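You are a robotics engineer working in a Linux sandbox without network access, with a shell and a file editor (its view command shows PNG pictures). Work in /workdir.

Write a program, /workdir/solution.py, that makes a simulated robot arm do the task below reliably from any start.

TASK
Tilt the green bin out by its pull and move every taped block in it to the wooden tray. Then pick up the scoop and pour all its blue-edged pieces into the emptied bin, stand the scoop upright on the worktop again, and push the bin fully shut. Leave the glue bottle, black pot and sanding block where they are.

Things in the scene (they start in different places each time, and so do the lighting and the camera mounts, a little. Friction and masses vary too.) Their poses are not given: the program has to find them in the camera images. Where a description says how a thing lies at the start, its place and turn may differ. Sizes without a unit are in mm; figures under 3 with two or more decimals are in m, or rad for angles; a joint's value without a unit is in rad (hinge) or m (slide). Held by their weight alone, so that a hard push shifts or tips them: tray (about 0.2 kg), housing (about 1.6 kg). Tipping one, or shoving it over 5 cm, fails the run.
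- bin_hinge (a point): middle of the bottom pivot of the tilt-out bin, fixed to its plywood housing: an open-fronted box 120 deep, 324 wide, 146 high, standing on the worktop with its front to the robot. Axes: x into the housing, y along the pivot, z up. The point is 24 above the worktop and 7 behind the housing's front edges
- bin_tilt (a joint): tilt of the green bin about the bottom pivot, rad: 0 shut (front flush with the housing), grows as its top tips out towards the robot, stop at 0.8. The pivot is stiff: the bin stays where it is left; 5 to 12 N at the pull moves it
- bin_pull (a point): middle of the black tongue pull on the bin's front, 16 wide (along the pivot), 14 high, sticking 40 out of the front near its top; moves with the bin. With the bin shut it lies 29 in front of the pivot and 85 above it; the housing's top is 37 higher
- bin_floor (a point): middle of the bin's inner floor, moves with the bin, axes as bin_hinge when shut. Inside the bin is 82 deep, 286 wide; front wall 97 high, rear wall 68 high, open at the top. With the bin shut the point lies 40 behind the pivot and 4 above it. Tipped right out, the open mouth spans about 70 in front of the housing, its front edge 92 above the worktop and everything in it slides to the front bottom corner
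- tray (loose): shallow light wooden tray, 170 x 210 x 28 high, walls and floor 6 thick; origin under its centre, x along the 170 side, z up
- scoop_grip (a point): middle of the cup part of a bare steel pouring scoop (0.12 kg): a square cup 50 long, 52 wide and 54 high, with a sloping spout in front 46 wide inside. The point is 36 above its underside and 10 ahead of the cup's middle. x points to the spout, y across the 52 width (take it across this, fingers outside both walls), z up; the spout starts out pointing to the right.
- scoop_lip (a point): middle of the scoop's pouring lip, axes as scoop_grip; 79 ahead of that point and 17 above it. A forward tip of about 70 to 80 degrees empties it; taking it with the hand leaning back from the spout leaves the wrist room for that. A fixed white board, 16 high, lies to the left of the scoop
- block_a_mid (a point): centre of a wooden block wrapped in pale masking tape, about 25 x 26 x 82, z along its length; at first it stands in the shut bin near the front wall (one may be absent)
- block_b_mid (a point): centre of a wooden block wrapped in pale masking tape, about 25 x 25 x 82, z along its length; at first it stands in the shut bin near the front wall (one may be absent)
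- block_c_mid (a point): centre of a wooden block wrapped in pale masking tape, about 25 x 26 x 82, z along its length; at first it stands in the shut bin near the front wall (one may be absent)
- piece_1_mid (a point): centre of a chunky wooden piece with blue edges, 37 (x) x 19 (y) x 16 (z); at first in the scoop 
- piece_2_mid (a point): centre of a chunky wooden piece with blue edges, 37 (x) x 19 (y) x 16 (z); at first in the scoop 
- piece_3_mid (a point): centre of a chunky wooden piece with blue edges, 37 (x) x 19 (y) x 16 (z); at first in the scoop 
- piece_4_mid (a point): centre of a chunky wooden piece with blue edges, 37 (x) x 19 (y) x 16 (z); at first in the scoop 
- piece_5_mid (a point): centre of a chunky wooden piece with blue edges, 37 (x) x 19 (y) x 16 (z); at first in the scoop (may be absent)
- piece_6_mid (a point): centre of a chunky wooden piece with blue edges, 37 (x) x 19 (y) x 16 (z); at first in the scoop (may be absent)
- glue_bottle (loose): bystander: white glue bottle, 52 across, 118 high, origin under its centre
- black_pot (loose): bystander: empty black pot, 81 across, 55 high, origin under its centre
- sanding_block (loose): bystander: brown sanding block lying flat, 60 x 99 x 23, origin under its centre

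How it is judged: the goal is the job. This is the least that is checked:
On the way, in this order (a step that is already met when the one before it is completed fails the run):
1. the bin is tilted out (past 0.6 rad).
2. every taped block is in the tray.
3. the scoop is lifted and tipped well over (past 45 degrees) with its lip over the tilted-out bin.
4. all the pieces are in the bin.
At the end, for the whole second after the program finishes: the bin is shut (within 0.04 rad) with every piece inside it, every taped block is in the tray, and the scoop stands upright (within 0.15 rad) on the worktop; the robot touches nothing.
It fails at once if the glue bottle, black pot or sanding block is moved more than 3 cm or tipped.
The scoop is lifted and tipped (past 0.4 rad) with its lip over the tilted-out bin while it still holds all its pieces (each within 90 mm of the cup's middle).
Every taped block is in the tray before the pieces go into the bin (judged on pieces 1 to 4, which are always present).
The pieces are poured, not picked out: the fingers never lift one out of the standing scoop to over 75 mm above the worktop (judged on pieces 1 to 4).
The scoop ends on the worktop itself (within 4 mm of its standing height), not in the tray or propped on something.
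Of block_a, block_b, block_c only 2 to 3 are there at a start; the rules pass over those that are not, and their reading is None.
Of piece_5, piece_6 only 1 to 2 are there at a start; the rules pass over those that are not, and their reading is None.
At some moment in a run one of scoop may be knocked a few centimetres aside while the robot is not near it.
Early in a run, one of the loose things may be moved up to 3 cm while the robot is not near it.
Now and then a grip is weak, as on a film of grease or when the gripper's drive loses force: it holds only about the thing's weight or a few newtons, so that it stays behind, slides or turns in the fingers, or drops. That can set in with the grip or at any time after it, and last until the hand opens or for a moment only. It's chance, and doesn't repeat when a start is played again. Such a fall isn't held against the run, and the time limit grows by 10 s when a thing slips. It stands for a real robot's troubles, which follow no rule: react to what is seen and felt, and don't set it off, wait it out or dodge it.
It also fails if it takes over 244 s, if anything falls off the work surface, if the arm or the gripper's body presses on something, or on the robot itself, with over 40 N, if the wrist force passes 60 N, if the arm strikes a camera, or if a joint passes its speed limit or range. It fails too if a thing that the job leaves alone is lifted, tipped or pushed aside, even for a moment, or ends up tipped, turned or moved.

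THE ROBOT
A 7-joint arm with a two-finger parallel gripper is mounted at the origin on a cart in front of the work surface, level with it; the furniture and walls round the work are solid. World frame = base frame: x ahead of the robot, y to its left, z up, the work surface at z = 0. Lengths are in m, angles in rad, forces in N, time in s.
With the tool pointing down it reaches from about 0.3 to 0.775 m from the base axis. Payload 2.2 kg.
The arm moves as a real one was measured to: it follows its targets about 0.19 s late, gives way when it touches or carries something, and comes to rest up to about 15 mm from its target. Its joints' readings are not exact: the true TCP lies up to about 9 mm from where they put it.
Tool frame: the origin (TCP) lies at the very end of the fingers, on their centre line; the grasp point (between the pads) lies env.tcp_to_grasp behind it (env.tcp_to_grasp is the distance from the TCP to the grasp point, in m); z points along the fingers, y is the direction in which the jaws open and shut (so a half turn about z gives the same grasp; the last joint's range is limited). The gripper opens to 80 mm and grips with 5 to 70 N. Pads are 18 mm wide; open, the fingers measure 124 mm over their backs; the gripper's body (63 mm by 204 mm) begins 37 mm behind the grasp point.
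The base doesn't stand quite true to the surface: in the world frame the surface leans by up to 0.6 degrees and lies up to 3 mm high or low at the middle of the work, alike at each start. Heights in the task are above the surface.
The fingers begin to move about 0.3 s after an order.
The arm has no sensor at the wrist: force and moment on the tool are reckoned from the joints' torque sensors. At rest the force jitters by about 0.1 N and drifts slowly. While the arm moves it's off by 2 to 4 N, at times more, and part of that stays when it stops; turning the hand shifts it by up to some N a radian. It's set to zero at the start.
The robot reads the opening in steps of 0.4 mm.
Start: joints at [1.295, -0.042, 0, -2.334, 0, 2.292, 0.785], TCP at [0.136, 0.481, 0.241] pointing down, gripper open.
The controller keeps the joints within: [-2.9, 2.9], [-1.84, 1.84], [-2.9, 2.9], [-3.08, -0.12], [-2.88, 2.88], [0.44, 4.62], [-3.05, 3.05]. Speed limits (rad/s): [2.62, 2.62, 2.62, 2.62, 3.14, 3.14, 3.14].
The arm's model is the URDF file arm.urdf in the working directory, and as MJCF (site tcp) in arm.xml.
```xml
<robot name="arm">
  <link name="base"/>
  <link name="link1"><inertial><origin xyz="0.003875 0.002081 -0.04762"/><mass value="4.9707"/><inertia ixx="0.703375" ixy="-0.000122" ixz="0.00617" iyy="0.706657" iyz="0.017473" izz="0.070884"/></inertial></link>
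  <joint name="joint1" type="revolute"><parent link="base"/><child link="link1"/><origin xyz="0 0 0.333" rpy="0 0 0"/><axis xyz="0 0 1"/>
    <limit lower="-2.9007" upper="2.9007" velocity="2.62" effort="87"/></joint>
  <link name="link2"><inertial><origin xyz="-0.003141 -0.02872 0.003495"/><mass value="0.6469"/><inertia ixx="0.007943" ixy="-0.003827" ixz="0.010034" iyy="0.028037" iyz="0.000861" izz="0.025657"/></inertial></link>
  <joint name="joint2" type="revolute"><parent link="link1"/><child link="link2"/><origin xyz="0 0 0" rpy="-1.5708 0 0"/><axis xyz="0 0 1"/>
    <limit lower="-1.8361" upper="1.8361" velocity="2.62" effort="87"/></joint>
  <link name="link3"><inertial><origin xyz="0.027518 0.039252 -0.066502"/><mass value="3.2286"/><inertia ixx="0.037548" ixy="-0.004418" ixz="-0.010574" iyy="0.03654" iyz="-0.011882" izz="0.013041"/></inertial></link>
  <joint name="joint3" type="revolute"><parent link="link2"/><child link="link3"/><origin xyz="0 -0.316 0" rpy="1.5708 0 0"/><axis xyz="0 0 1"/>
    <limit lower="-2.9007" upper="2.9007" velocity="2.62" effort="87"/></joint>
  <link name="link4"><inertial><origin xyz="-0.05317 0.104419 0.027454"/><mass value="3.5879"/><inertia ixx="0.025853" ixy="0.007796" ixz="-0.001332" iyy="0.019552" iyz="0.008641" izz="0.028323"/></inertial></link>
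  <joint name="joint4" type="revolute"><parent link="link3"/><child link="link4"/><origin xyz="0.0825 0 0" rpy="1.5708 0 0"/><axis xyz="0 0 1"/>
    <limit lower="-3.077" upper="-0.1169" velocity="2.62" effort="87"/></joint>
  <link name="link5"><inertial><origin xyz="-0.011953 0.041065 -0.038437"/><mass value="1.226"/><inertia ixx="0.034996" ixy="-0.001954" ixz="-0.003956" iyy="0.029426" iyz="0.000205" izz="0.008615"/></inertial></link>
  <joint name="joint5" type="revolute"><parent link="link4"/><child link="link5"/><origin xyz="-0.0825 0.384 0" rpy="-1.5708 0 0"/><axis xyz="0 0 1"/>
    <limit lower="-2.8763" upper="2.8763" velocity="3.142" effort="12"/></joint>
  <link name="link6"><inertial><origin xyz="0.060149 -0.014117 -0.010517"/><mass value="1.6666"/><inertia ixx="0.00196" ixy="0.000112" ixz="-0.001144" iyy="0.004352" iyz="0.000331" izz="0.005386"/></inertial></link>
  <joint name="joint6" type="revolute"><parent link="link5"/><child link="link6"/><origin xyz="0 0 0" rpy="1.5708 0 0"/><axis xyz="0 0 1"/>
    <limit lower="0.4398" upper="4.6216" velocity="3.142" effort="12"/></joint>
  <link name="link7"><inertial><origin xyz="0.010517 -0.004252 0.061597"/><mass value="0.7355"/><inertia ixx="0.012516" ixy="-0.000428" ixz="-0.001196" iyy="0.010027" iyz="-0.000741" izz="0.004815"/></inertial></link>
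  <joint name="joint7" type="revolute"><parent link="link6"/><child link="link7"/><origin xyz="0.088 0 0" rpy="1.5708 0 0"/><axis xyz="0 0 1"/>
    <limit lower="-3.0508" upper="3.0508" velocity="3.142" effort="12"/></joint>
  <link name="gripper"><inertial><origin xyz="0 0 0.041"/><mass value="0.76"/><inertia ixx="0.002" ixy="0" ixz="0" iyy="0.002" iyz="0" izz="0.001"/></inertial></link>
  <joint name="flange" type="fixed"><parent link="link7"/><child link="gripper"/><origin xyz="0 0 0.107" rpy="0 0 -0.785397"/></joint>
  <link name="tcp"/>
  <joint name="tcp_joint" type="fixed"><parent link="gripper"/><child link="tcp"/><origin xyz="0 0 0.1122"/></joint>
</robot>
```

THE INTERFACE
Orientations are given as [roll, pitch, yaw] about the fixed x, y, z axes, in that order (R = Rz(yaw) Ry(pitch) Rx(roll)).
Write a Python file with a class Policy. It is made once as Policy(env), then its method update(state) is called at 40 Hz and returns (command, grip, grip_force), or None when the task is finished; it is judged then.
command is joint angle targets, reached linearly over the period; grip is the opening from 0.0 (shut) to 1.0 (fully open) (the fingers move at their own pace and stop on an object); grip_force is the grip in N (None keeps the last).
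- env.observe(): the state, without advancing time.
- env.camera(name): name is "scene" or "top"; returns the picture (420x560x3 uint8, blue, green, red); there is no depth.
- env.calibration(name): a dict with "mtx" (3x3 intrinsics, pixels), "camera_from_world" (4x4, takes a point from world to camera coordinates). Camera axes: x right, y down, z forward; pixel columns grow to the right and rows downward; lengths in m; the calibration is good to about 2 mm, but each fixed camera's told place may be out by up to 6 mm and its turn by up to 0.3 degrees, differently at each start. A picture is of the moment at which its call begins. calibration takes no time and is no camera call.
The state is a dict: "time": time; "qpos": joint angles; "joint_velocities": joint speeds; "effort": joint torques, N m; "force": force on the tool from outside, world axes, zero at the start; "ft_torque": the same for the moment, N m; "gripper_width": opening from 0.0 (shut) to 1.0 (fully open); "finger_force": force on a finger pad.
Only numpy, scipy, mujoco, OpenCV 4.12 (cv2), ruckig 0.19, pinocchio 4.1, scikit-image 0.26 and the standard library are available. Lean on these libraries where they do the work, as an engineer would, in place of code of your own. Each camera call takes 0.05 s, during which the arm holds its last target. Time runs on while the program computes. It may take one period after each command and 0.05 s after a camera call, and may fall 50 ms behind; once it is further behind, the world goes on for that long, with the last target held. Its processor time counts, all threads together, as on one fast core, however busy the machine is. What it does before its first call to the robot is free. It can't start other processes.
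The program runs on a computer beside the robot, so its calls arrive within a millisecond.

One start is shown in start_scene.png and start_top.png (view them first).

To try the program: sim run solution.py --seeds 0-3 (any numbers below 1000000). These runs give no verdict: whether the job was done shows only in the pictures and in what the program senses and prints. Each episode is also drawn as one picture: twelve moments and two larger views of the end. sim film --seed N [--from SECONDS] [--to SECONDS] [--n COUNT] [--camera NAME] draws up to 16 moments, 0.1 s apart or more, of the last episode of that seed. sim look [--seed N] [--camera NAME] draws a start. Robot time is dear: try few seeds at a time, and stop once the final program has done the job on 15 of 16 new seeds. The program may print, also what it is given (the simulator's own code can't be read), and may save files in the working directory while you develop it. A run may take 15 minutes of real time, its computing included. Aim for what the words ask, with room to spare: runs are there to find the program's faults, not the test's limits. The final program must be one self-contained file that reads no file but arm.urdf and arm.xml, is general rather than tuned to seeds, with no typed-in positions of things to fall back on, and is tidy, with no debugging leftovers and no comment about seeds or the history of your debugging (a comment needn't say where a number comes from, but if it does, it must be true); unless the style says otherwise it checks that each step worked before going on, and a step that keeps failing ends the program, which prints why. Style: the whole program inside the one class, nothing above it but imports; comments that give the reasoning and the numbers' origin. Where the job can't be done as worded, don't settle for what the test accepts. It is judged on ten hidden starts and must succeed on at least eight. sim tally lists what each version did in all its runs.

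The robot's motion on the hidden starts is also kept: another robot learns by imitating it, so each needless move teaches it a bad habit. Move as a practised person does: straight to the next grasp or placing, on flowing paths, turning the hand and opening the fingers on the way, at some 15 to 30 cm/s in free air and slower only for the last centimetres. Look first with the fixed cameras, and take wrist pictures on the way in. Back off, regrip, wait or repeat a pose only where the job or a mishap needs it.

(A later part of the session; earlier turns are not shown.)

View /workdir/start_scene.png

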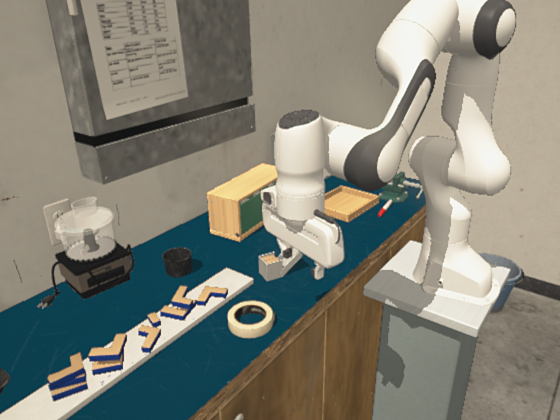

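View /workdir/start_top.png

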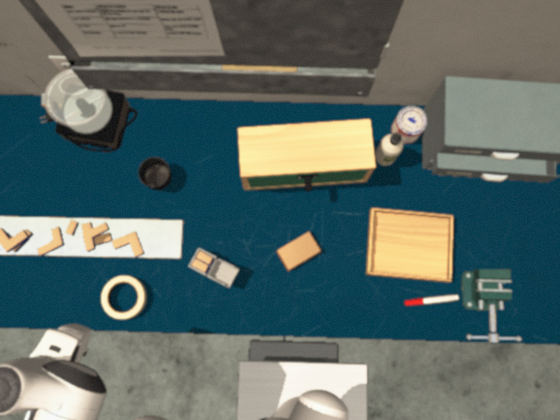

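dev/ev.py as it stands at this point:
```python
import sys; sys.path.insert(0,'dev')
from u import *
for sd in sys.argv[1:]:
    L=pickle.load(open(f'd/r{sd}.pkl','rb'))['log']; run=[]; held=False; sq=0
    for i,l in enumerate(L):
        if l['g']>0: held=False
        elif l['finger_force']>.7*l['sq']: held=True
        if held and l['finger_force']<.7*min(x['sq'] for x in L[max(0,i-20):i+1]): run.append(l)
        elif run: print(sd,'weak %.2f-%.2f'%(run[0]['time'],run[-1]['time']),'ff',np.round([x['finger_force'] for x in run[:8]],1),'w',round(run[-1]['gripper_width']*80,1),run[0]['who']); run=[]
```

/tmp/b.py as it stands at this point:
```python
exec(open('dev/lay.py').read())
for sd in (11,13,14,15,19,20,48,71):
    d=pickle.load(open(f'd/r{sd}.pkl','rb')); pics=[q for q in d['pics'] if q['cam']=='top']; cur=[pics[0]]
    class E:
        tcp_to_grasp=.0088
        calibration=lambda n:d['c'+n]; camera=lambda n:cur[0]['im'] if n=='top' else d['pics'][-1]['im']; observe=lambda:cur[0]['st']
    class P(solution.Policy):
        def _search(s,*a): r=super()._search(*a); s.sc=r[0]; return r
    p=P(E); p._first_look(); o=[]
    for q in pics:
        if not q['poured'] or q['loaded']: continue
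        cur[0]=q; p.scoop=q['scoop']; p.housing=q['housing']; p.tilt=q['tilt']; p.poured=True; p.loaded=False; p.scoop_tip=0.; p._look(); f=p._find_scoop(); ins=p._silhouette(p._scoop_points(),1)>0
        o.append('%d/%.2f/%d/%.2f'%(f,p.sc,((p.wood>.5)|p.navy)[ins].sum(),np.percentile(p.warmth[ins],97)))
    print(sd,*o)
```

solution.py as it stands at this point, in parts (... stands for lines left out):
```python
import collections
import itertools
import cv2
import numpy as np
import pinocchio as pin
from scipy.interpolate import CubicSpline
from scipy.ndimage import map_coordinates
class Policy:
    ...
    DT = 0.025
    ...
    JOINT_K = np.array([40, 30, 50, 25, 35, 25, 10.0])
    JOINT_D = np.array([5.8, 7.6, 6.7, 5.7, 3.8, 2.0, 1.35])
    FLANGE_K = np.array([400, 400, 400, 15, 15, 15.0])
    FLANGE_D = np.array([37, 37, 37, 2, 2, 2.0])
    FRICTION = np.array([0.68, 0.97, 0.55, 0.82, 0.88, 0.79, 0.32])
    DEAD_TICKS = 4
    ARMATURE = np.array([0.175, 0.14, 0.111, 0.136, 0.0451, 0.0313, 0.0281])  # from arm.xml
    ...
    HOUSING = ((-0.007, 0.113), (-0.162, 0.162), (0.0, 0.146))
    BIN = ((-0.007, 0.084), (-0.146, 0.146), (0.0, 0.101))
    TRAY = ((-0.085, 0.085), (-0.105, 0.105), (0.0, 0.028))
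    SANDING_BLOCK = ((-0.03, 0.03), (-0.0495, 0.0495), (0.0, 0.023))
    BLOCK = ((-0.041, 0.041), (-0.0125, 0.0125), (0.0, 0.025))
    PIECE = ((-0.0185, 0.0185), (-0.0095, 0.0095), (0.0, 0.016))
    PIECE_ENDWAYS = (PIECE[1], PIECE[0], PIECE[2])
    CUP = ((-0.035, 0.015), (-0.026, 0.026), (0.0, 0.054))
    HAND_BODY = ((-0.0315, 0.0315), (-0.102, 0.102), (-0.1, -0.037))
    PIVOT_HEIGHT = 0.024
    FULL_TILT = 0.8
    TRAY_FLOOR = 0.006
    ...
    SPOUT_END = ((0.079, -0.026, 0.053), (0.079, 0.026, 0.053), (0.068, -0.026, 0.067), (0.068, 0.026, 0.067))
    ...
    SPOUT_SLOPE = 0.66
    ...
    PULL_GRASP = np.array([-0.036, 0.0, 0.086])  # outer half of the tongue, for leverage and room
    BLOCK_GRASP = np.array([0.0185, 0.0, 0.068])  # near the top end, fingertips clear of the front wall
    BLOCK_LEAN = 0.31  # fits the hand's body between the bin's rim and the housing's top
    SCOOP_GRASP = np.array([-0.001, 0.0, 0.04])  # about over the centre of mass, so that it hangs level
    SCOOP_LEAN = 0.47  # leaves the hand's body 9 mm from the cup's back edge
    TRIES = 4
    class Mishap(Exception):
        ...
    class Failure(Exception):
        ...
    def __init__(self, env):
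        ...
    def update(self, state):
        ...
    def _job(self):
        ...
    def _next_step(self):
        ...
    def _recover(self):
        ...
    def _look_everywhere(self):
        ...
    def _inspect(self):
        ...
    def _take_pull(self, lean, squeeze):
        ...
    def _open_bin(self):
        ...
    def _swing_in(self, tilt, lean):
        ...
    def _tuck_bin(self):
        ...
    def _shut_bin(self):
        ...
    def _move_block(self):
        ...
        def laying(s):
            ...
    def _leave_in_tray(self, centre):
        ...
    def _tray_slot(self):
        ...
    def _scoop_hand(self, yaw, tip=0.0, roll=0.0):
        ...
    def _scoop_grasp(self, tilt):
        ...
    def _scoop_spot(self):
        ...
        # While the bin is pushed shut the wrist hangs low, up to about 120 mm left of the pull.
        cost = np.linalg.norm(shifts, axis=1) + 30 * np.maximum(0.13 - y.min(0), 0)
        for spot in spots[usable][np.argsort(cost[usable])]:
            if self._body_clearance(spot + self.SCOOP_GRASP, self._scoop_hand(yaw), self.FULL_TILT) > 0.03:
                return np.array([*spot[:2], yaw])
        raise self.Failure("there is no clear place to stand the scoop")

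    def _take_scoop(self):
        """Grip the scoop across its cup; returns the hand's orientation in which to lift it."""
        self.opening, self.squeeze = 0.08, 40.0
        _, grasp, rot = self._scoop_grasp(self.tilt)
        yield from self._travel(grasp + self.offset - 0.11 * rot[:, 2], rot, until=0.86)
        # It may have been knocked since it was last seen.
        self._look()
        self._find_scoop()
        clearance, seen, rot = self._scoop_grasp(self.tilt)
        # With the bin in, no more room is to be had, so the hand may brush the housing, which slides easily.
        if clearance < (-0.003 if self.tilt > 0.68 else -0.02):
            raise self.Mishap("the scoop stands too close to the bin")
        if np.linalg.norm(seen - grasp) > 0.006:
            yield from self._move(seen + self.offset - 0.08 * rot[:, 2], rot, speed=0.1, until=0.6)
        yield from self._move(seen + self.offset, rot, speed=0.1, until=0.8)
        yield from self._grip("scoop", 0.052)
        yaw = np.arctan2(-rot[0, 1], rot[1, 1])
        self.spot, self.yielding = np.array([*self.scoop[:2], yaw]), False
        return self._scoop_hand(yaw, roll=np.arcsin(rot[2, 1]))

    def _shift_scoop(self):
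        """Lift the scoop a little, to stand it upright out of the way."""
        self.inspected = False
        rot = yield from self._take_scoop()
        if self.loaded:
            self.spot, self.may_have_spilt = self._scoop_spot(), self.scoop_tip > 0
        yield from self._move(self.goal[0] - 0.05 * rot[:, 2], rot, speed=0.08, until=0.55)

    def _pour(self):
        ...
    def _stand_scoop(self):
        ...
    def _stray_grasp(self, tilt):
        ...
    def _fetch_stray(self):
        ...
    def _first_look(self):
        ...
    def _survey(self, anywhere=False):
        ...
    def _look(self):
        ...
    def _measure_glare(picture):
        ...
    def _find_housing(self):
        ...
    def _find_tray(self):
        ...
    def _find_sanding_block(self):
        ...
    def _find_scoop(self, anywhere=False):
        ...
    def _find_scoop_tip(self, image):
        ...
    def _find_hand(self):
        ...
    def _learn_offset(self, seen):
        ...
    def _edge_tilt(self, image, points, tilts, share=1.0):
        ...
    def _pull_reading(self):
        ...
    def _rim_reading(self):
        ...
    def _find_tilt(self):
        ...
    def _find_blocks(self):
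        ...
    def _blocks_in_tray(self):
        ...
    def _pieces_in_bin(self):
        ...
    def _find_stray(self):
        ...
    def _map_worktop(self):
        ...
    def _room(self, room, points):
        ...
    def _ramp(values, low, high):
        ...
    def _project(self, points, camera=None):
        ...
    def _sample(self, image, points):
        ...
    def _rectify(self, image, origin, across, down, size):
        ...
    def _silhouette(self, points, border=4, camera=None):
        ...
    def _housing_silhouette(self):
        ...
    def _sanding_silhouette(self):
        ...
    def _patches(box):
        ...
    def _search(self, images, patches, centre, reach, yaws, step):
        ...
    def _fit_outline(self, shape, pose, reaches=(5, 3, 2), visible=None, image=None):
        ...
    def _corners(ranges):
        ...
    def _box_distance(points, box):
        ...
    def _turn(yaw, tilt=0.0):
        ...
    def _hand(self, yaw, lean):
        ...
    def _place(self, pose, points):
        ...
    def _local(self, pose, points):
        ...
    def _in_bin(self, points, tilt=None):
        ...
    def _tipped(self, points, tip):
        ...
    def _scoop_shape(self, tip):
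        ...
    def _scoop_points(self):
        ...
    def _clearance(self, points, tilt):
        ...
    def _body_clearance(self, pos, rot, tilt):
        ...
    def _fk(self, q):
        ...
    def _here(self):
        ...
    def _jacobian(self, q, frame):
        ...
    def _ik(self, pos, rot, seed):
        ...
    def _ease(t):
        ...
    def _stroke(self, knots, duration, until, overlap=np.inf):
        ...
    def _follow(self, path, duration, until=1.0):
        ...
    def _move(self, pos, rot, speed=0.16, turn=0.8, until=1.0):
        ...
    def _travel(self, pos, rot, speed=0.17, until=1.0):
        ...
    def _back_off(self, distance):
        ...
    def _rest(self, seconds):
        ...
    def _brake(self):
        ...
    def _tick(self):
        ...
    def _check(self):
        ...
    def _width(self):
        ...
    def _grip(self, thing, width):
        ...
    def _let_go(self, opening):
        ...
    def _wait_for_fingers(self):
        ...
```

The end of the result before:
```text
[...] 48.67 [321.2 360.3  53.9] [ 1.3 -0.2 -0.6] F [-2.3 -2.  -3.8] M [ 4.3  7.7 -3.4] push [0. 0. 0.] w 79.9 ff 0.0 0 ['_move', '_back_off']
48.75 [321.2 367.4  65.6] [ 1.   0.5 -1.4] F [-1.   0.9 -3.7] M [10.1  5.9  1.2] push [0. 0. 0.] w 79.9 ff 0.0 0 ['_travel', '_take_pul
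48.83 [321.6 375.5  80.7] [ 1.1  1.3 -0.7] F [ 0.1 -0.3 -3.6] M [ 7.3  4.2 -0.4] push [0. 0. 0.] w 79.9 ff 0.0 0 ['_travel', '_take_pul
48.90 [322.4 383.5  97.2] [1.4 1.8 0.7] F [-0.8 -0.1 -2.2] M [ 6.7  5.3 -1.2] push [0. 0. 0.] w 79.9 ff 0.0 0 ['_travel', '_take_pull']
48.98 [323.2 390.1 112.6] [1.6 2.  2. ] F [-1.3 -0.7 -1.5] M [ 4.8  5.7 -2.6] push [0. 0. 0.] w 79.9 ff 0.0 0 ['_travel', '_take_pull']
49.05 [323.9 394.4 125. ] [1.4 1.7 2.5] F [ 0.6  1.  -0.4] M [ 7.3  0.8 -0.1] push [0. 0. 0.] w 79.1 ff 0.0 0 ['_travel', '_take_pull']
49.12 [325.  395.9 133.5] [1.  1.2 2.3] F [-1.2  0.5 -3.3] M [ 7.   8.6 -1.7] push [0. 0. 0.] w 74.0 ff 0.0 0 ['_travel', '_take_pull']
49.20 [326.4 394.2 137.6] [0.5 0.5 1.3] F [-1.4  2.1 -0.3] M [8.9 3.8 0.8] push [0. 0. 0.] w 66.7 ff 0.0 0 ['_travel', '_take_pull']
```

```bash
cd /workdir && cat > /tmp/b.py <<'E'
exec(open('dev/lay.py').read())
import pinocchio as pin
p=load(0)
for sd in (0,1,11,13,14,15,19,20,48,71,103):
    L=pickle.load(open(f'd/r{sd}.pkl','rb'))['log']; g=None
    for i,(a,b) in enumerate(zip(L,L[1:])):
        if a['g']==0 and a['finger_force']<20<=b['finger_force'] and abs(b['gripper_width']*80-52)<6 and '_take_scoop' in b['who']: g=i+2
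        if g and a['g']==0 and b['g']>0:
            (p0,R0),(p1,R1)=p._fk(L[g]['qpos']),p._fk(L[i+8]['qpos']); Rp=p._fk(L[i+8]['qd'])[1]
            ang=lambda R:(np.arctan2(R[2,0],-R[2,2]),np.arcsin(R[2,1]))
            dF=np.mean([l['force'] for l in L[i+4:i+9]],0)-np.mean([l['force'] for l in L[i+19:i+22]],0); dM=np.mean([l['ft_torque'] for l in L[i+4:i+9]],0)-np.mean([l['ft_torque'] for l in L[i+19:i+22]],0)
            print(sd,'%.1f-%.1f'%(L[g]['time'],b['time']),'dz %.1f'%((p1-p0)[2]*1e3),'grasp',np.array(ang(R0)),'release',np.array(ang(R1)),'plan',np.array(ang(Rp)),'dF',dF.round(1),'dM',dM.round(2)); g=None
E
python3 /tmp/b.py; sim film --seed 103 --from 39 --to 48.4 --n 16 --camera scene;  python3 - <<'E'
import cv2,glob,os,numpy as np
f=max(glob.glob('/workdir/pics/part_*_103.png'),key=os.path.getmtime); a=cv2.imread(f); h,w=a.shape[0]//4,a.shape[1]//4
o=[cv2.resize(a[r*h:(r+1)*h,c*w:(c+1)*w][int(.25*h):int(.75*h),int(.3*w):int(.67*w)],None,fx=4,fy=4,interpolation=cv2.INTER_CUBIC) for r in range(4) for c in range(4)]
cv2.imwrite('/workdir/d/m.png',np.vstack([np.hstack(o[i:i+4]) for i in range(0,16,4)]))
E
```

View /workdir/d/m.png

```text
0 24.1-32.9 dz -0.3 grasp [-0.467 -0.002] release [-0.466 -0.003] plan [-0.47 -0.  ] dF [-2.4 -0.8  3.4] dM [-0.34  0.42 -0.12]
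1 23.8-31.9 dz 0.7 grasp [-0.467 -0.001] release [-0.467  0.002] plan [-0.47  -0.001] dF [-0.1  0.3  0.3] dM [ 0.01  0.11 -0.03]
13 3.6-5.7 dz 1.0 grasp [-0.469  0.   ] release [-0.47   0.001] plan [-0.47  -0.001] dF [-0.3 -2.   2.6] dM [-0.32  0.33 -0.  ]
13 31.8-40.4 dz 0.1 grasp [-0.467 -0.003] release [-0.467 -0.001] plan [-0.47  -0.001] dF [-1.2 -1.1  1.7] dM [-0.18  0.05 -0.14]
48 11.8-13.6 dz 3.6 grasp [-0.47   0.249] release [-0.473  0.001] plan [-0.47  -0.001] dF [-3.7 -3.4  5.1] dM [-0.4   0.16  0.11]
48 44.7-53.2 dz 0.2 grasp [-0.467 -0.002] release [-0.467 -0.001] plan [-0.47  -0.001] dF [-0.8 -0.6  1.8] dM [-0.19  0.09 -0.  ]
71 31.8-39.9 dz 0.5 grasp [-0.468 -0.001] release [-0.465 -0.002] plan [-0.47  -0.001] dF [ 0.1 -0.1  0.9] dM [-0.13 -0.08 -0.05]
103 3.6-5.7 dz 1.3 grasp [-0.468 -0.002] release [-0.469  0.002] plan [-0.47 -0.  ] dF [-0.5 -0.1  2.2] dM [-0.14  0.19  0.02]
103 38.5-47.7 dz 4.4 grasp [-0.467 -0.003] release [-0.467 -0.001] plan [-0.47 -0.  ] dF [-0.2 -1.6  5. ] dM [-0.6  -0.13 -0.11]
103 58.5-60.2 dz -0.2 grasp [0.187 0.002] release [-0.464  0.001] plan [-0.47 -0.  ] dF [-0.2 -0.8  3.1] dM [-0.49 -0.06 -0.1 ]
picture: /workdir/pics/part_7_103.png
```

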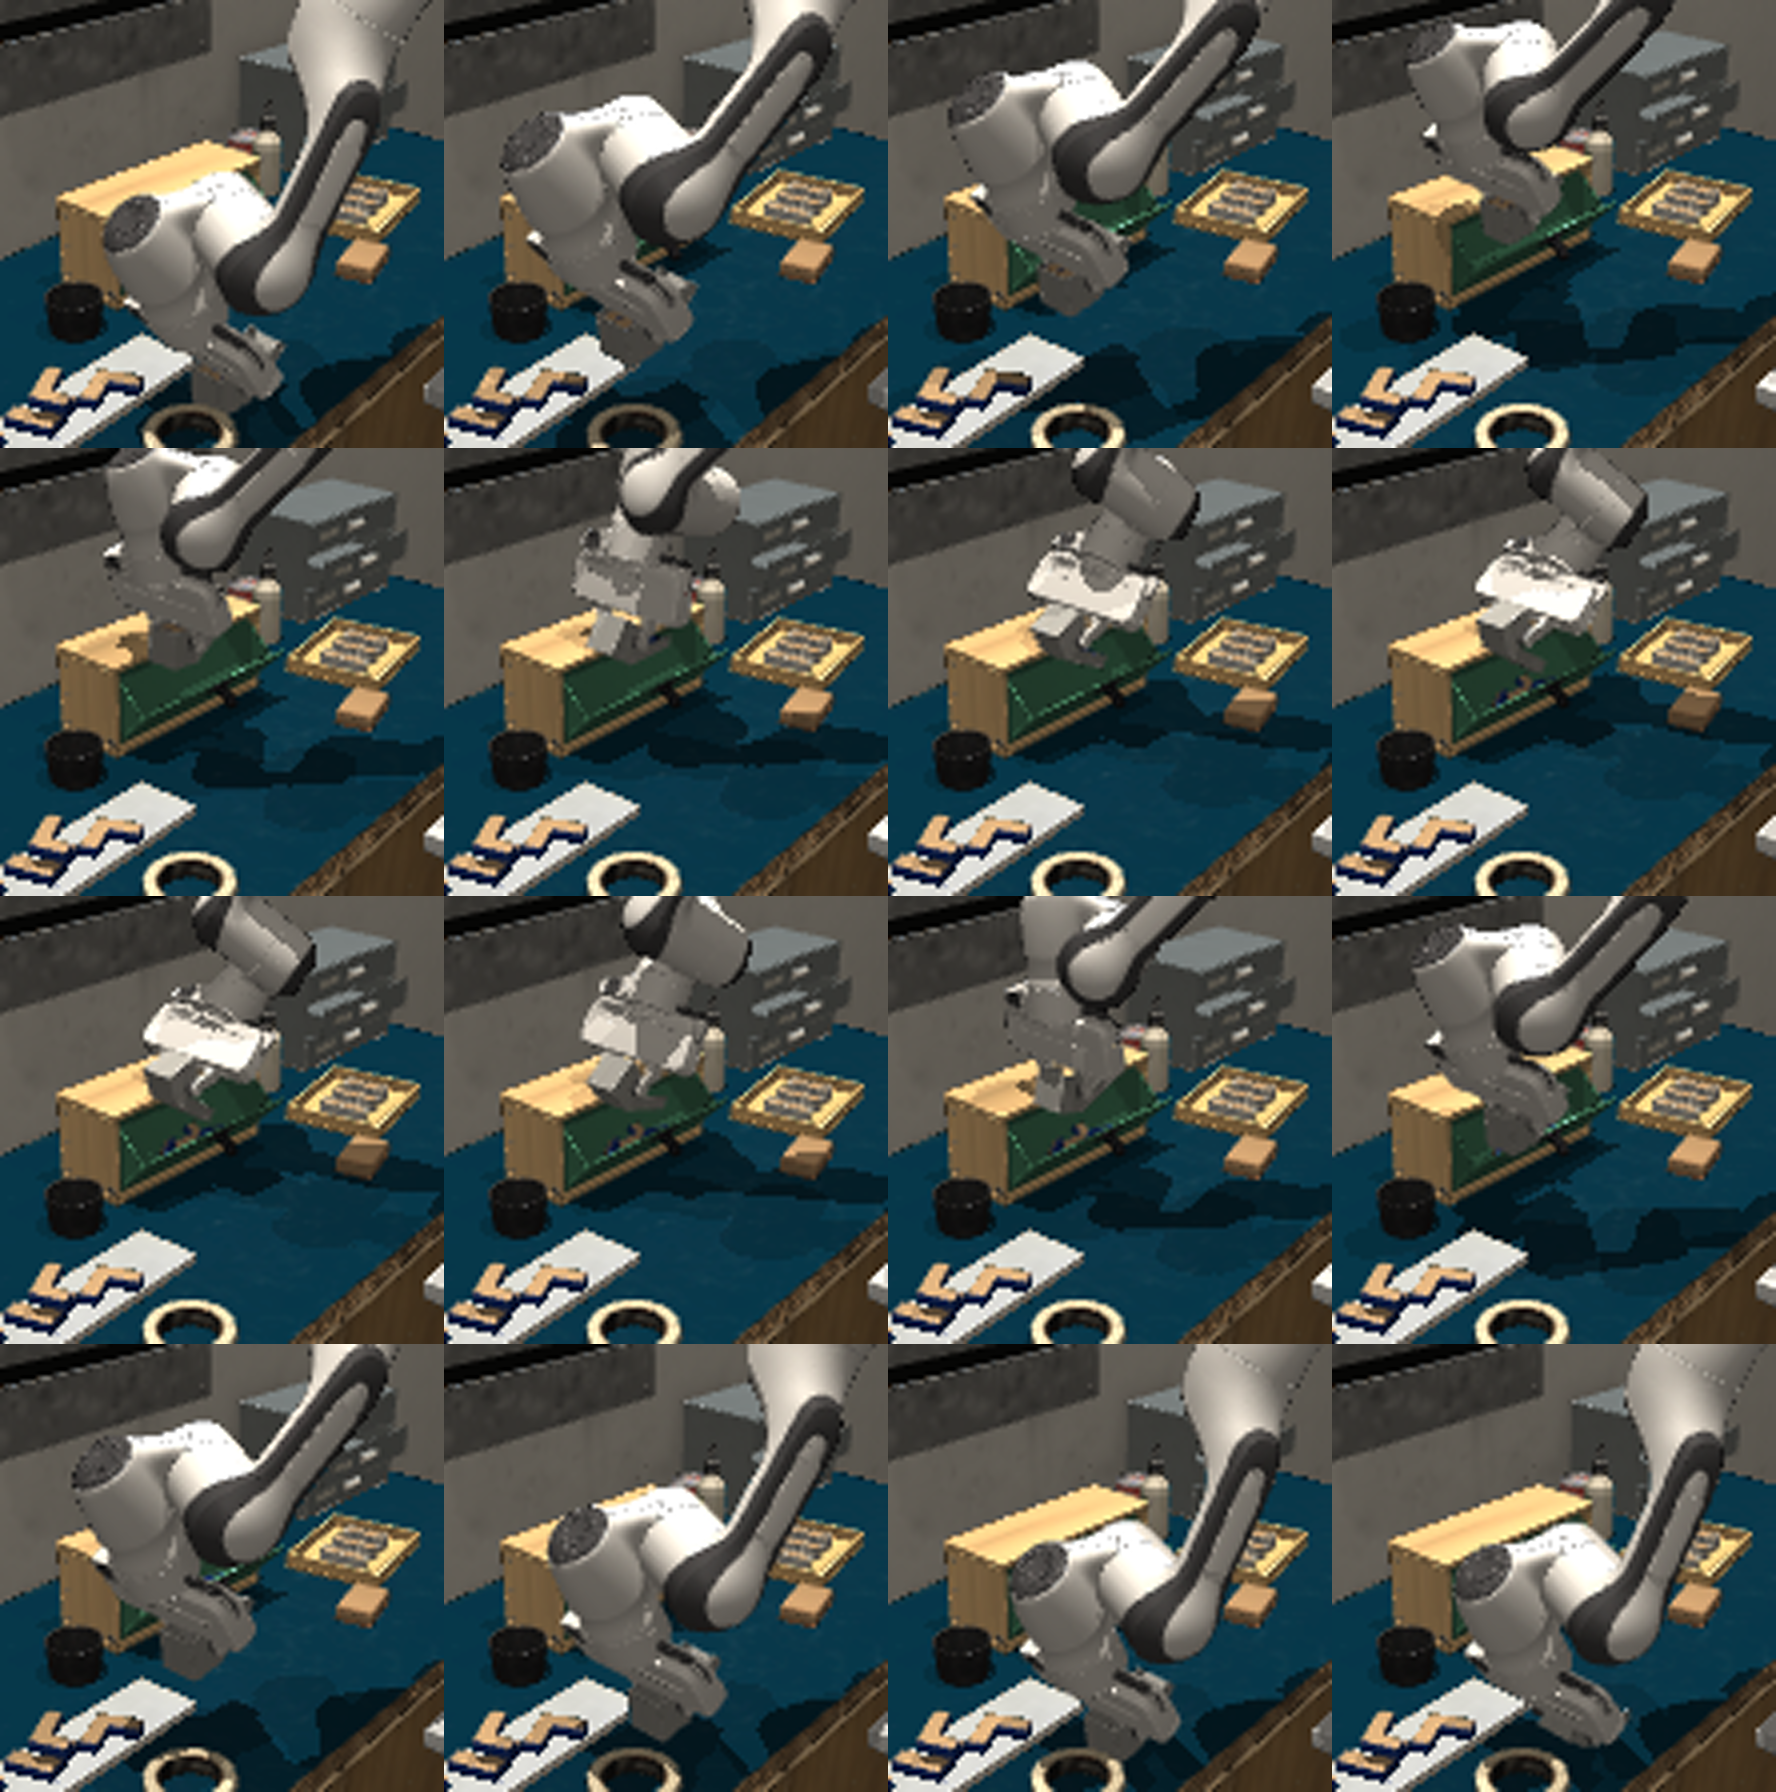

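```bash
cd /workdir && python3 dev/an.py 103 37.7 39.7 3 | cut -c1-125; python3 dev/ev.py 103; cat > /tmp/b.py <<'E'
exec(open('dev/lay.py').read())
d=pickle.load(open('d/r103.pkl','rb')); o=[]
for q in d['pics']:
    if 11<q['t']<49 and (q['cam']=='scene' or q['who'][0] in('_take_scoop',) or q['t']>47 or q['t']<12 or 33<q['t']):
        v=q['im'][225:305,100:220] if q['cam']=='top' else q['im'][235:315,215:335]
        v=cv2.resize(v,None,fx=4,fy=4,interpolation=cv2.INTER_CUBIC); cv2.putText(v,'%.1f'%q['t'],(3,14),0,.5,(0,255,255)); o.append(v); print(q['t'],q['scoop'])
while len(o)%4:o.append(o[0]*0)
cv2.imwrite('d/m.png',np.vstack([np.hstack(o[i:i+4]) for i in range(0,len(o),4)]))
E
python3 /tmp/b.py
```

View /workdir/d/m.png

```text
37.70 [320.7 374.4  68.3] [-0.7 -2.1 -1.2] F [1.4 0.7 0.5] M [ 7.8 -5.1  1.8] push [0. 0. 0.] w 79.9 ff 0.0 0 ['_move', '_tak
37.77 [320.9 369.   58.2] [ 0.2 -2.1 -0.9] F [-0.8  0.1  1.2] M [ 6.6 -1.4  0.3] push [0. 0. 0.] w 79.9 ff 0.0 0 ['_move', '_
37.85 [320.8 364.8  50.3] [ 0.6 -1.9 -0.4] F [ 1.4  0.  -1.9] M [ 8.1 -1.8  1.2] push [0. 0. 0.] w 79.9 ff 0.0 0 ['_grip', '_
37.92 [320.3 362.1  44.8] [ 0.5 -1.6  0.1] F [1.3 0.3 1. ] M [ 6.8 -6.   1.5] push [0. 0. 0.] w 79.9 ff 0.0 0 ['_grip', '_gri
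38.00 [319.7 360.8  41.9] [ 0.1 -1.1  0.5] F [0.8 0.3 0.1] M [ 7.7 -3.6  1.4] push [0. 0. 0.] w 79.9 ff 0.0 0 ['_grip', '_gri
38.08 [319.2 360.6  41.2] [-0.3 -0.6  1. ] F [0.2 0.7 1.3] M [ 7.7 -3.9  1.5] push [0. 0. 0.] w 79.9 ff 0.0 0 ['_grip', '_gri
38.15 [319.  360.8  41.2] [-0.5 -0.3  1.2] F [0.1 0.6 1.4] M [ 7.2 -3.9  1.1] push [0. 0. 0.] w 79.9 ff 0.0 0 ['_grip', '_gri
38.23 [319.  360.9  41.2] [-0.5 -0.3  1.2] F [0.  1.  1.4] M [ 8.  -3.6  1.6] push [0. 0. 0.] w 75.9 ff 0.0 1 ['_grip', '_gri
38.30 [319.  360.9  41.2] [-0.5 -0.3  1.2] F [0.1 0.5 1.6] M [ 7.1 -3.9  1.2] push [0. 0. 0.] w 69.3 ff 0.0 1 ['_grip', '_gri
38.38 [319.  360.9  41.2] [-0.5 -0.3  1.2] F [-0.   1.   1.6] M [ 8.  -3.5  1.6] push [0. 0. 0.] w 62.0 ff 0.0 1 ['_grip', '_
38.45 [319.  360.9  41.2] [-0.5 -0.3  1.2] F [0.6 1.  1.1] M [ 8.5 -4.6  3.3] push [0. 0. 0.] w 54.3 ff 1.3 1 ['_grip', '_gri
38.52 [319.  360.8  41.2] [-0.5 -0.3  1.2] F [-0.7  0.7  2.3] M [ 6.4 -1.2  1.8] push [0. 0. 0.] w 51.4 ff 40.0 1 ['_grip', '
38.60 [319.  360.8  41.2] [-0.5 -0.3  1.2] F [-0.6  0.5  2. ] M [ 6.1 -1.5  1.7] push [0. 0. 0.] w 51.4 ff 40.0 0 ['_move', '
38.67 [319.  360.8  41.2] [-0.5 -0.3  1.1] F [-0.6  0.6  2. ] M [ 6.3 -1.4  1.6] push [0. 0. 0.] w 51.4 ff 40.0 0 ['_move', '
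38.75 [319.1 360.9  41.4] [-0.5 -0.8  0.3] F [-0.6  1.2 -1.3] M [10.8 -1.8  2.3] push [0. 0. 0.] w 51.4 ff 39.9 0 ['_move', '
38.83 [319.3 361.2  42.7] [-0.5 -2.  -1.4] F [-2.1 -1.1 -3.8] M [7.2 3.5 0.8] push [0. 0. 0.] w 51.4 ff 40.0 0 ['_move', '_po
38.90 [319.3 361.6  46.1] [-0.8 -4.3 -3.3] F [-0.6 -5.1 -6.1] M [0.5 2.2 0.2] push [0. 0. 0.] w 51.4 ff 40.0 0 ['_move', '_po
38.98 [319.2 362.4  52.3] [-1.3 -7.5 -5. ] F [-2.3 -7.1 -9.3] M [-1.7  8.9  1.7] push [0. 0. 0.] w 51.4 ff 40.0 0 ['_move', '
39.05 [319.5 364.3  61.3] [ -1.7 -10.8  -6.3] F [-0.5 -9.1 -8.3] M [-5.8  4.1  1.6] push [0. 0. 0.] w 51.4 ff 40.0 0 ['_move'
39.12 [320.7 369.3  73.3] [ -1.3 -11.9  -6.4] F [-1.7 -8.7 -5.3] M [-7.3  3.9  0.4] push [0. 0. 0.] w 51.4 ff 40.0 0 ['_move'
39.20 [323.3 382.5  88.4] [ 0.4 -5.4 -4.7] F [-0.4 -0.7 -4.1] M [ 9.3  1.3 -0.3] push [0. 0. 0.] w 51.4 ff 40.0 0 ['_move', '
39.27 [325.  397.7 106.4] [ 1.3  2.8 -0.4] F [ 2.2  0.4 -4.2] M [ 9.7 -1.4  0.1] push [0. 0. 0.] w 51.4 ff 40.0 0 ['_travel',
39.35 [325.  408.8 123.9] [0.5 7.3 3.7] F [-0.7  0.6 -4.1] M [ 9.   4.9 -2. ] push [0. 0. 0.] w 51.4 ff 40.0 0 ['_travel', '_
39.42 [324.8 415.  137.9] [-0.8  7.6  5.5] F [ 0.   0.8 -3.4] M [ 9.5  2.6 -0.7] push [0. 0. 0.] w 51.4 ff 40.0 0 ['_travel',
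39.50 [325.8 417.2 147.2] [-1.3  5.5  4.3] F [-1.6  1.4 -3.7] M [11.6  5.8  0.3] push [0. 0. 0.] w 51.4 ff 40.0 0 ['_travel',
39.58 [328.3 416.6 152.4] [-1.   2.8  1.4] F [-1.7  1.4 -4.7] M [12.2  6.5  0.3] push [0. 0. 0.] w 51.4 ff 40.0 0 ['_travel',
39.65 [332.2 414.  155.1] [-0.3  0.6 -1.6] F [-3.5  0.  -4.4] M [ 9.1  9.1 -2.7] push [0. 0. 0.] w 51.4 ff 40.0 0 ['_travel',
11.8 [ 0.328  0.35  -1.614]
11.8 [ 0.326  0.353 -1.617]
17.875 [ 0.326  0.352 -1.617]
25.3 [ 0.326  0.352 -1.618]
33.075 [ 0.326  0.352 -1.618]
33.075 [ 0.316  0.373 -1.694]
36.85 [ 0.316  0.373 -1.694]
36.85 [ 0.316  0.372 -1.694]
48.025 [ 0.316  0.362 -1.619]
```

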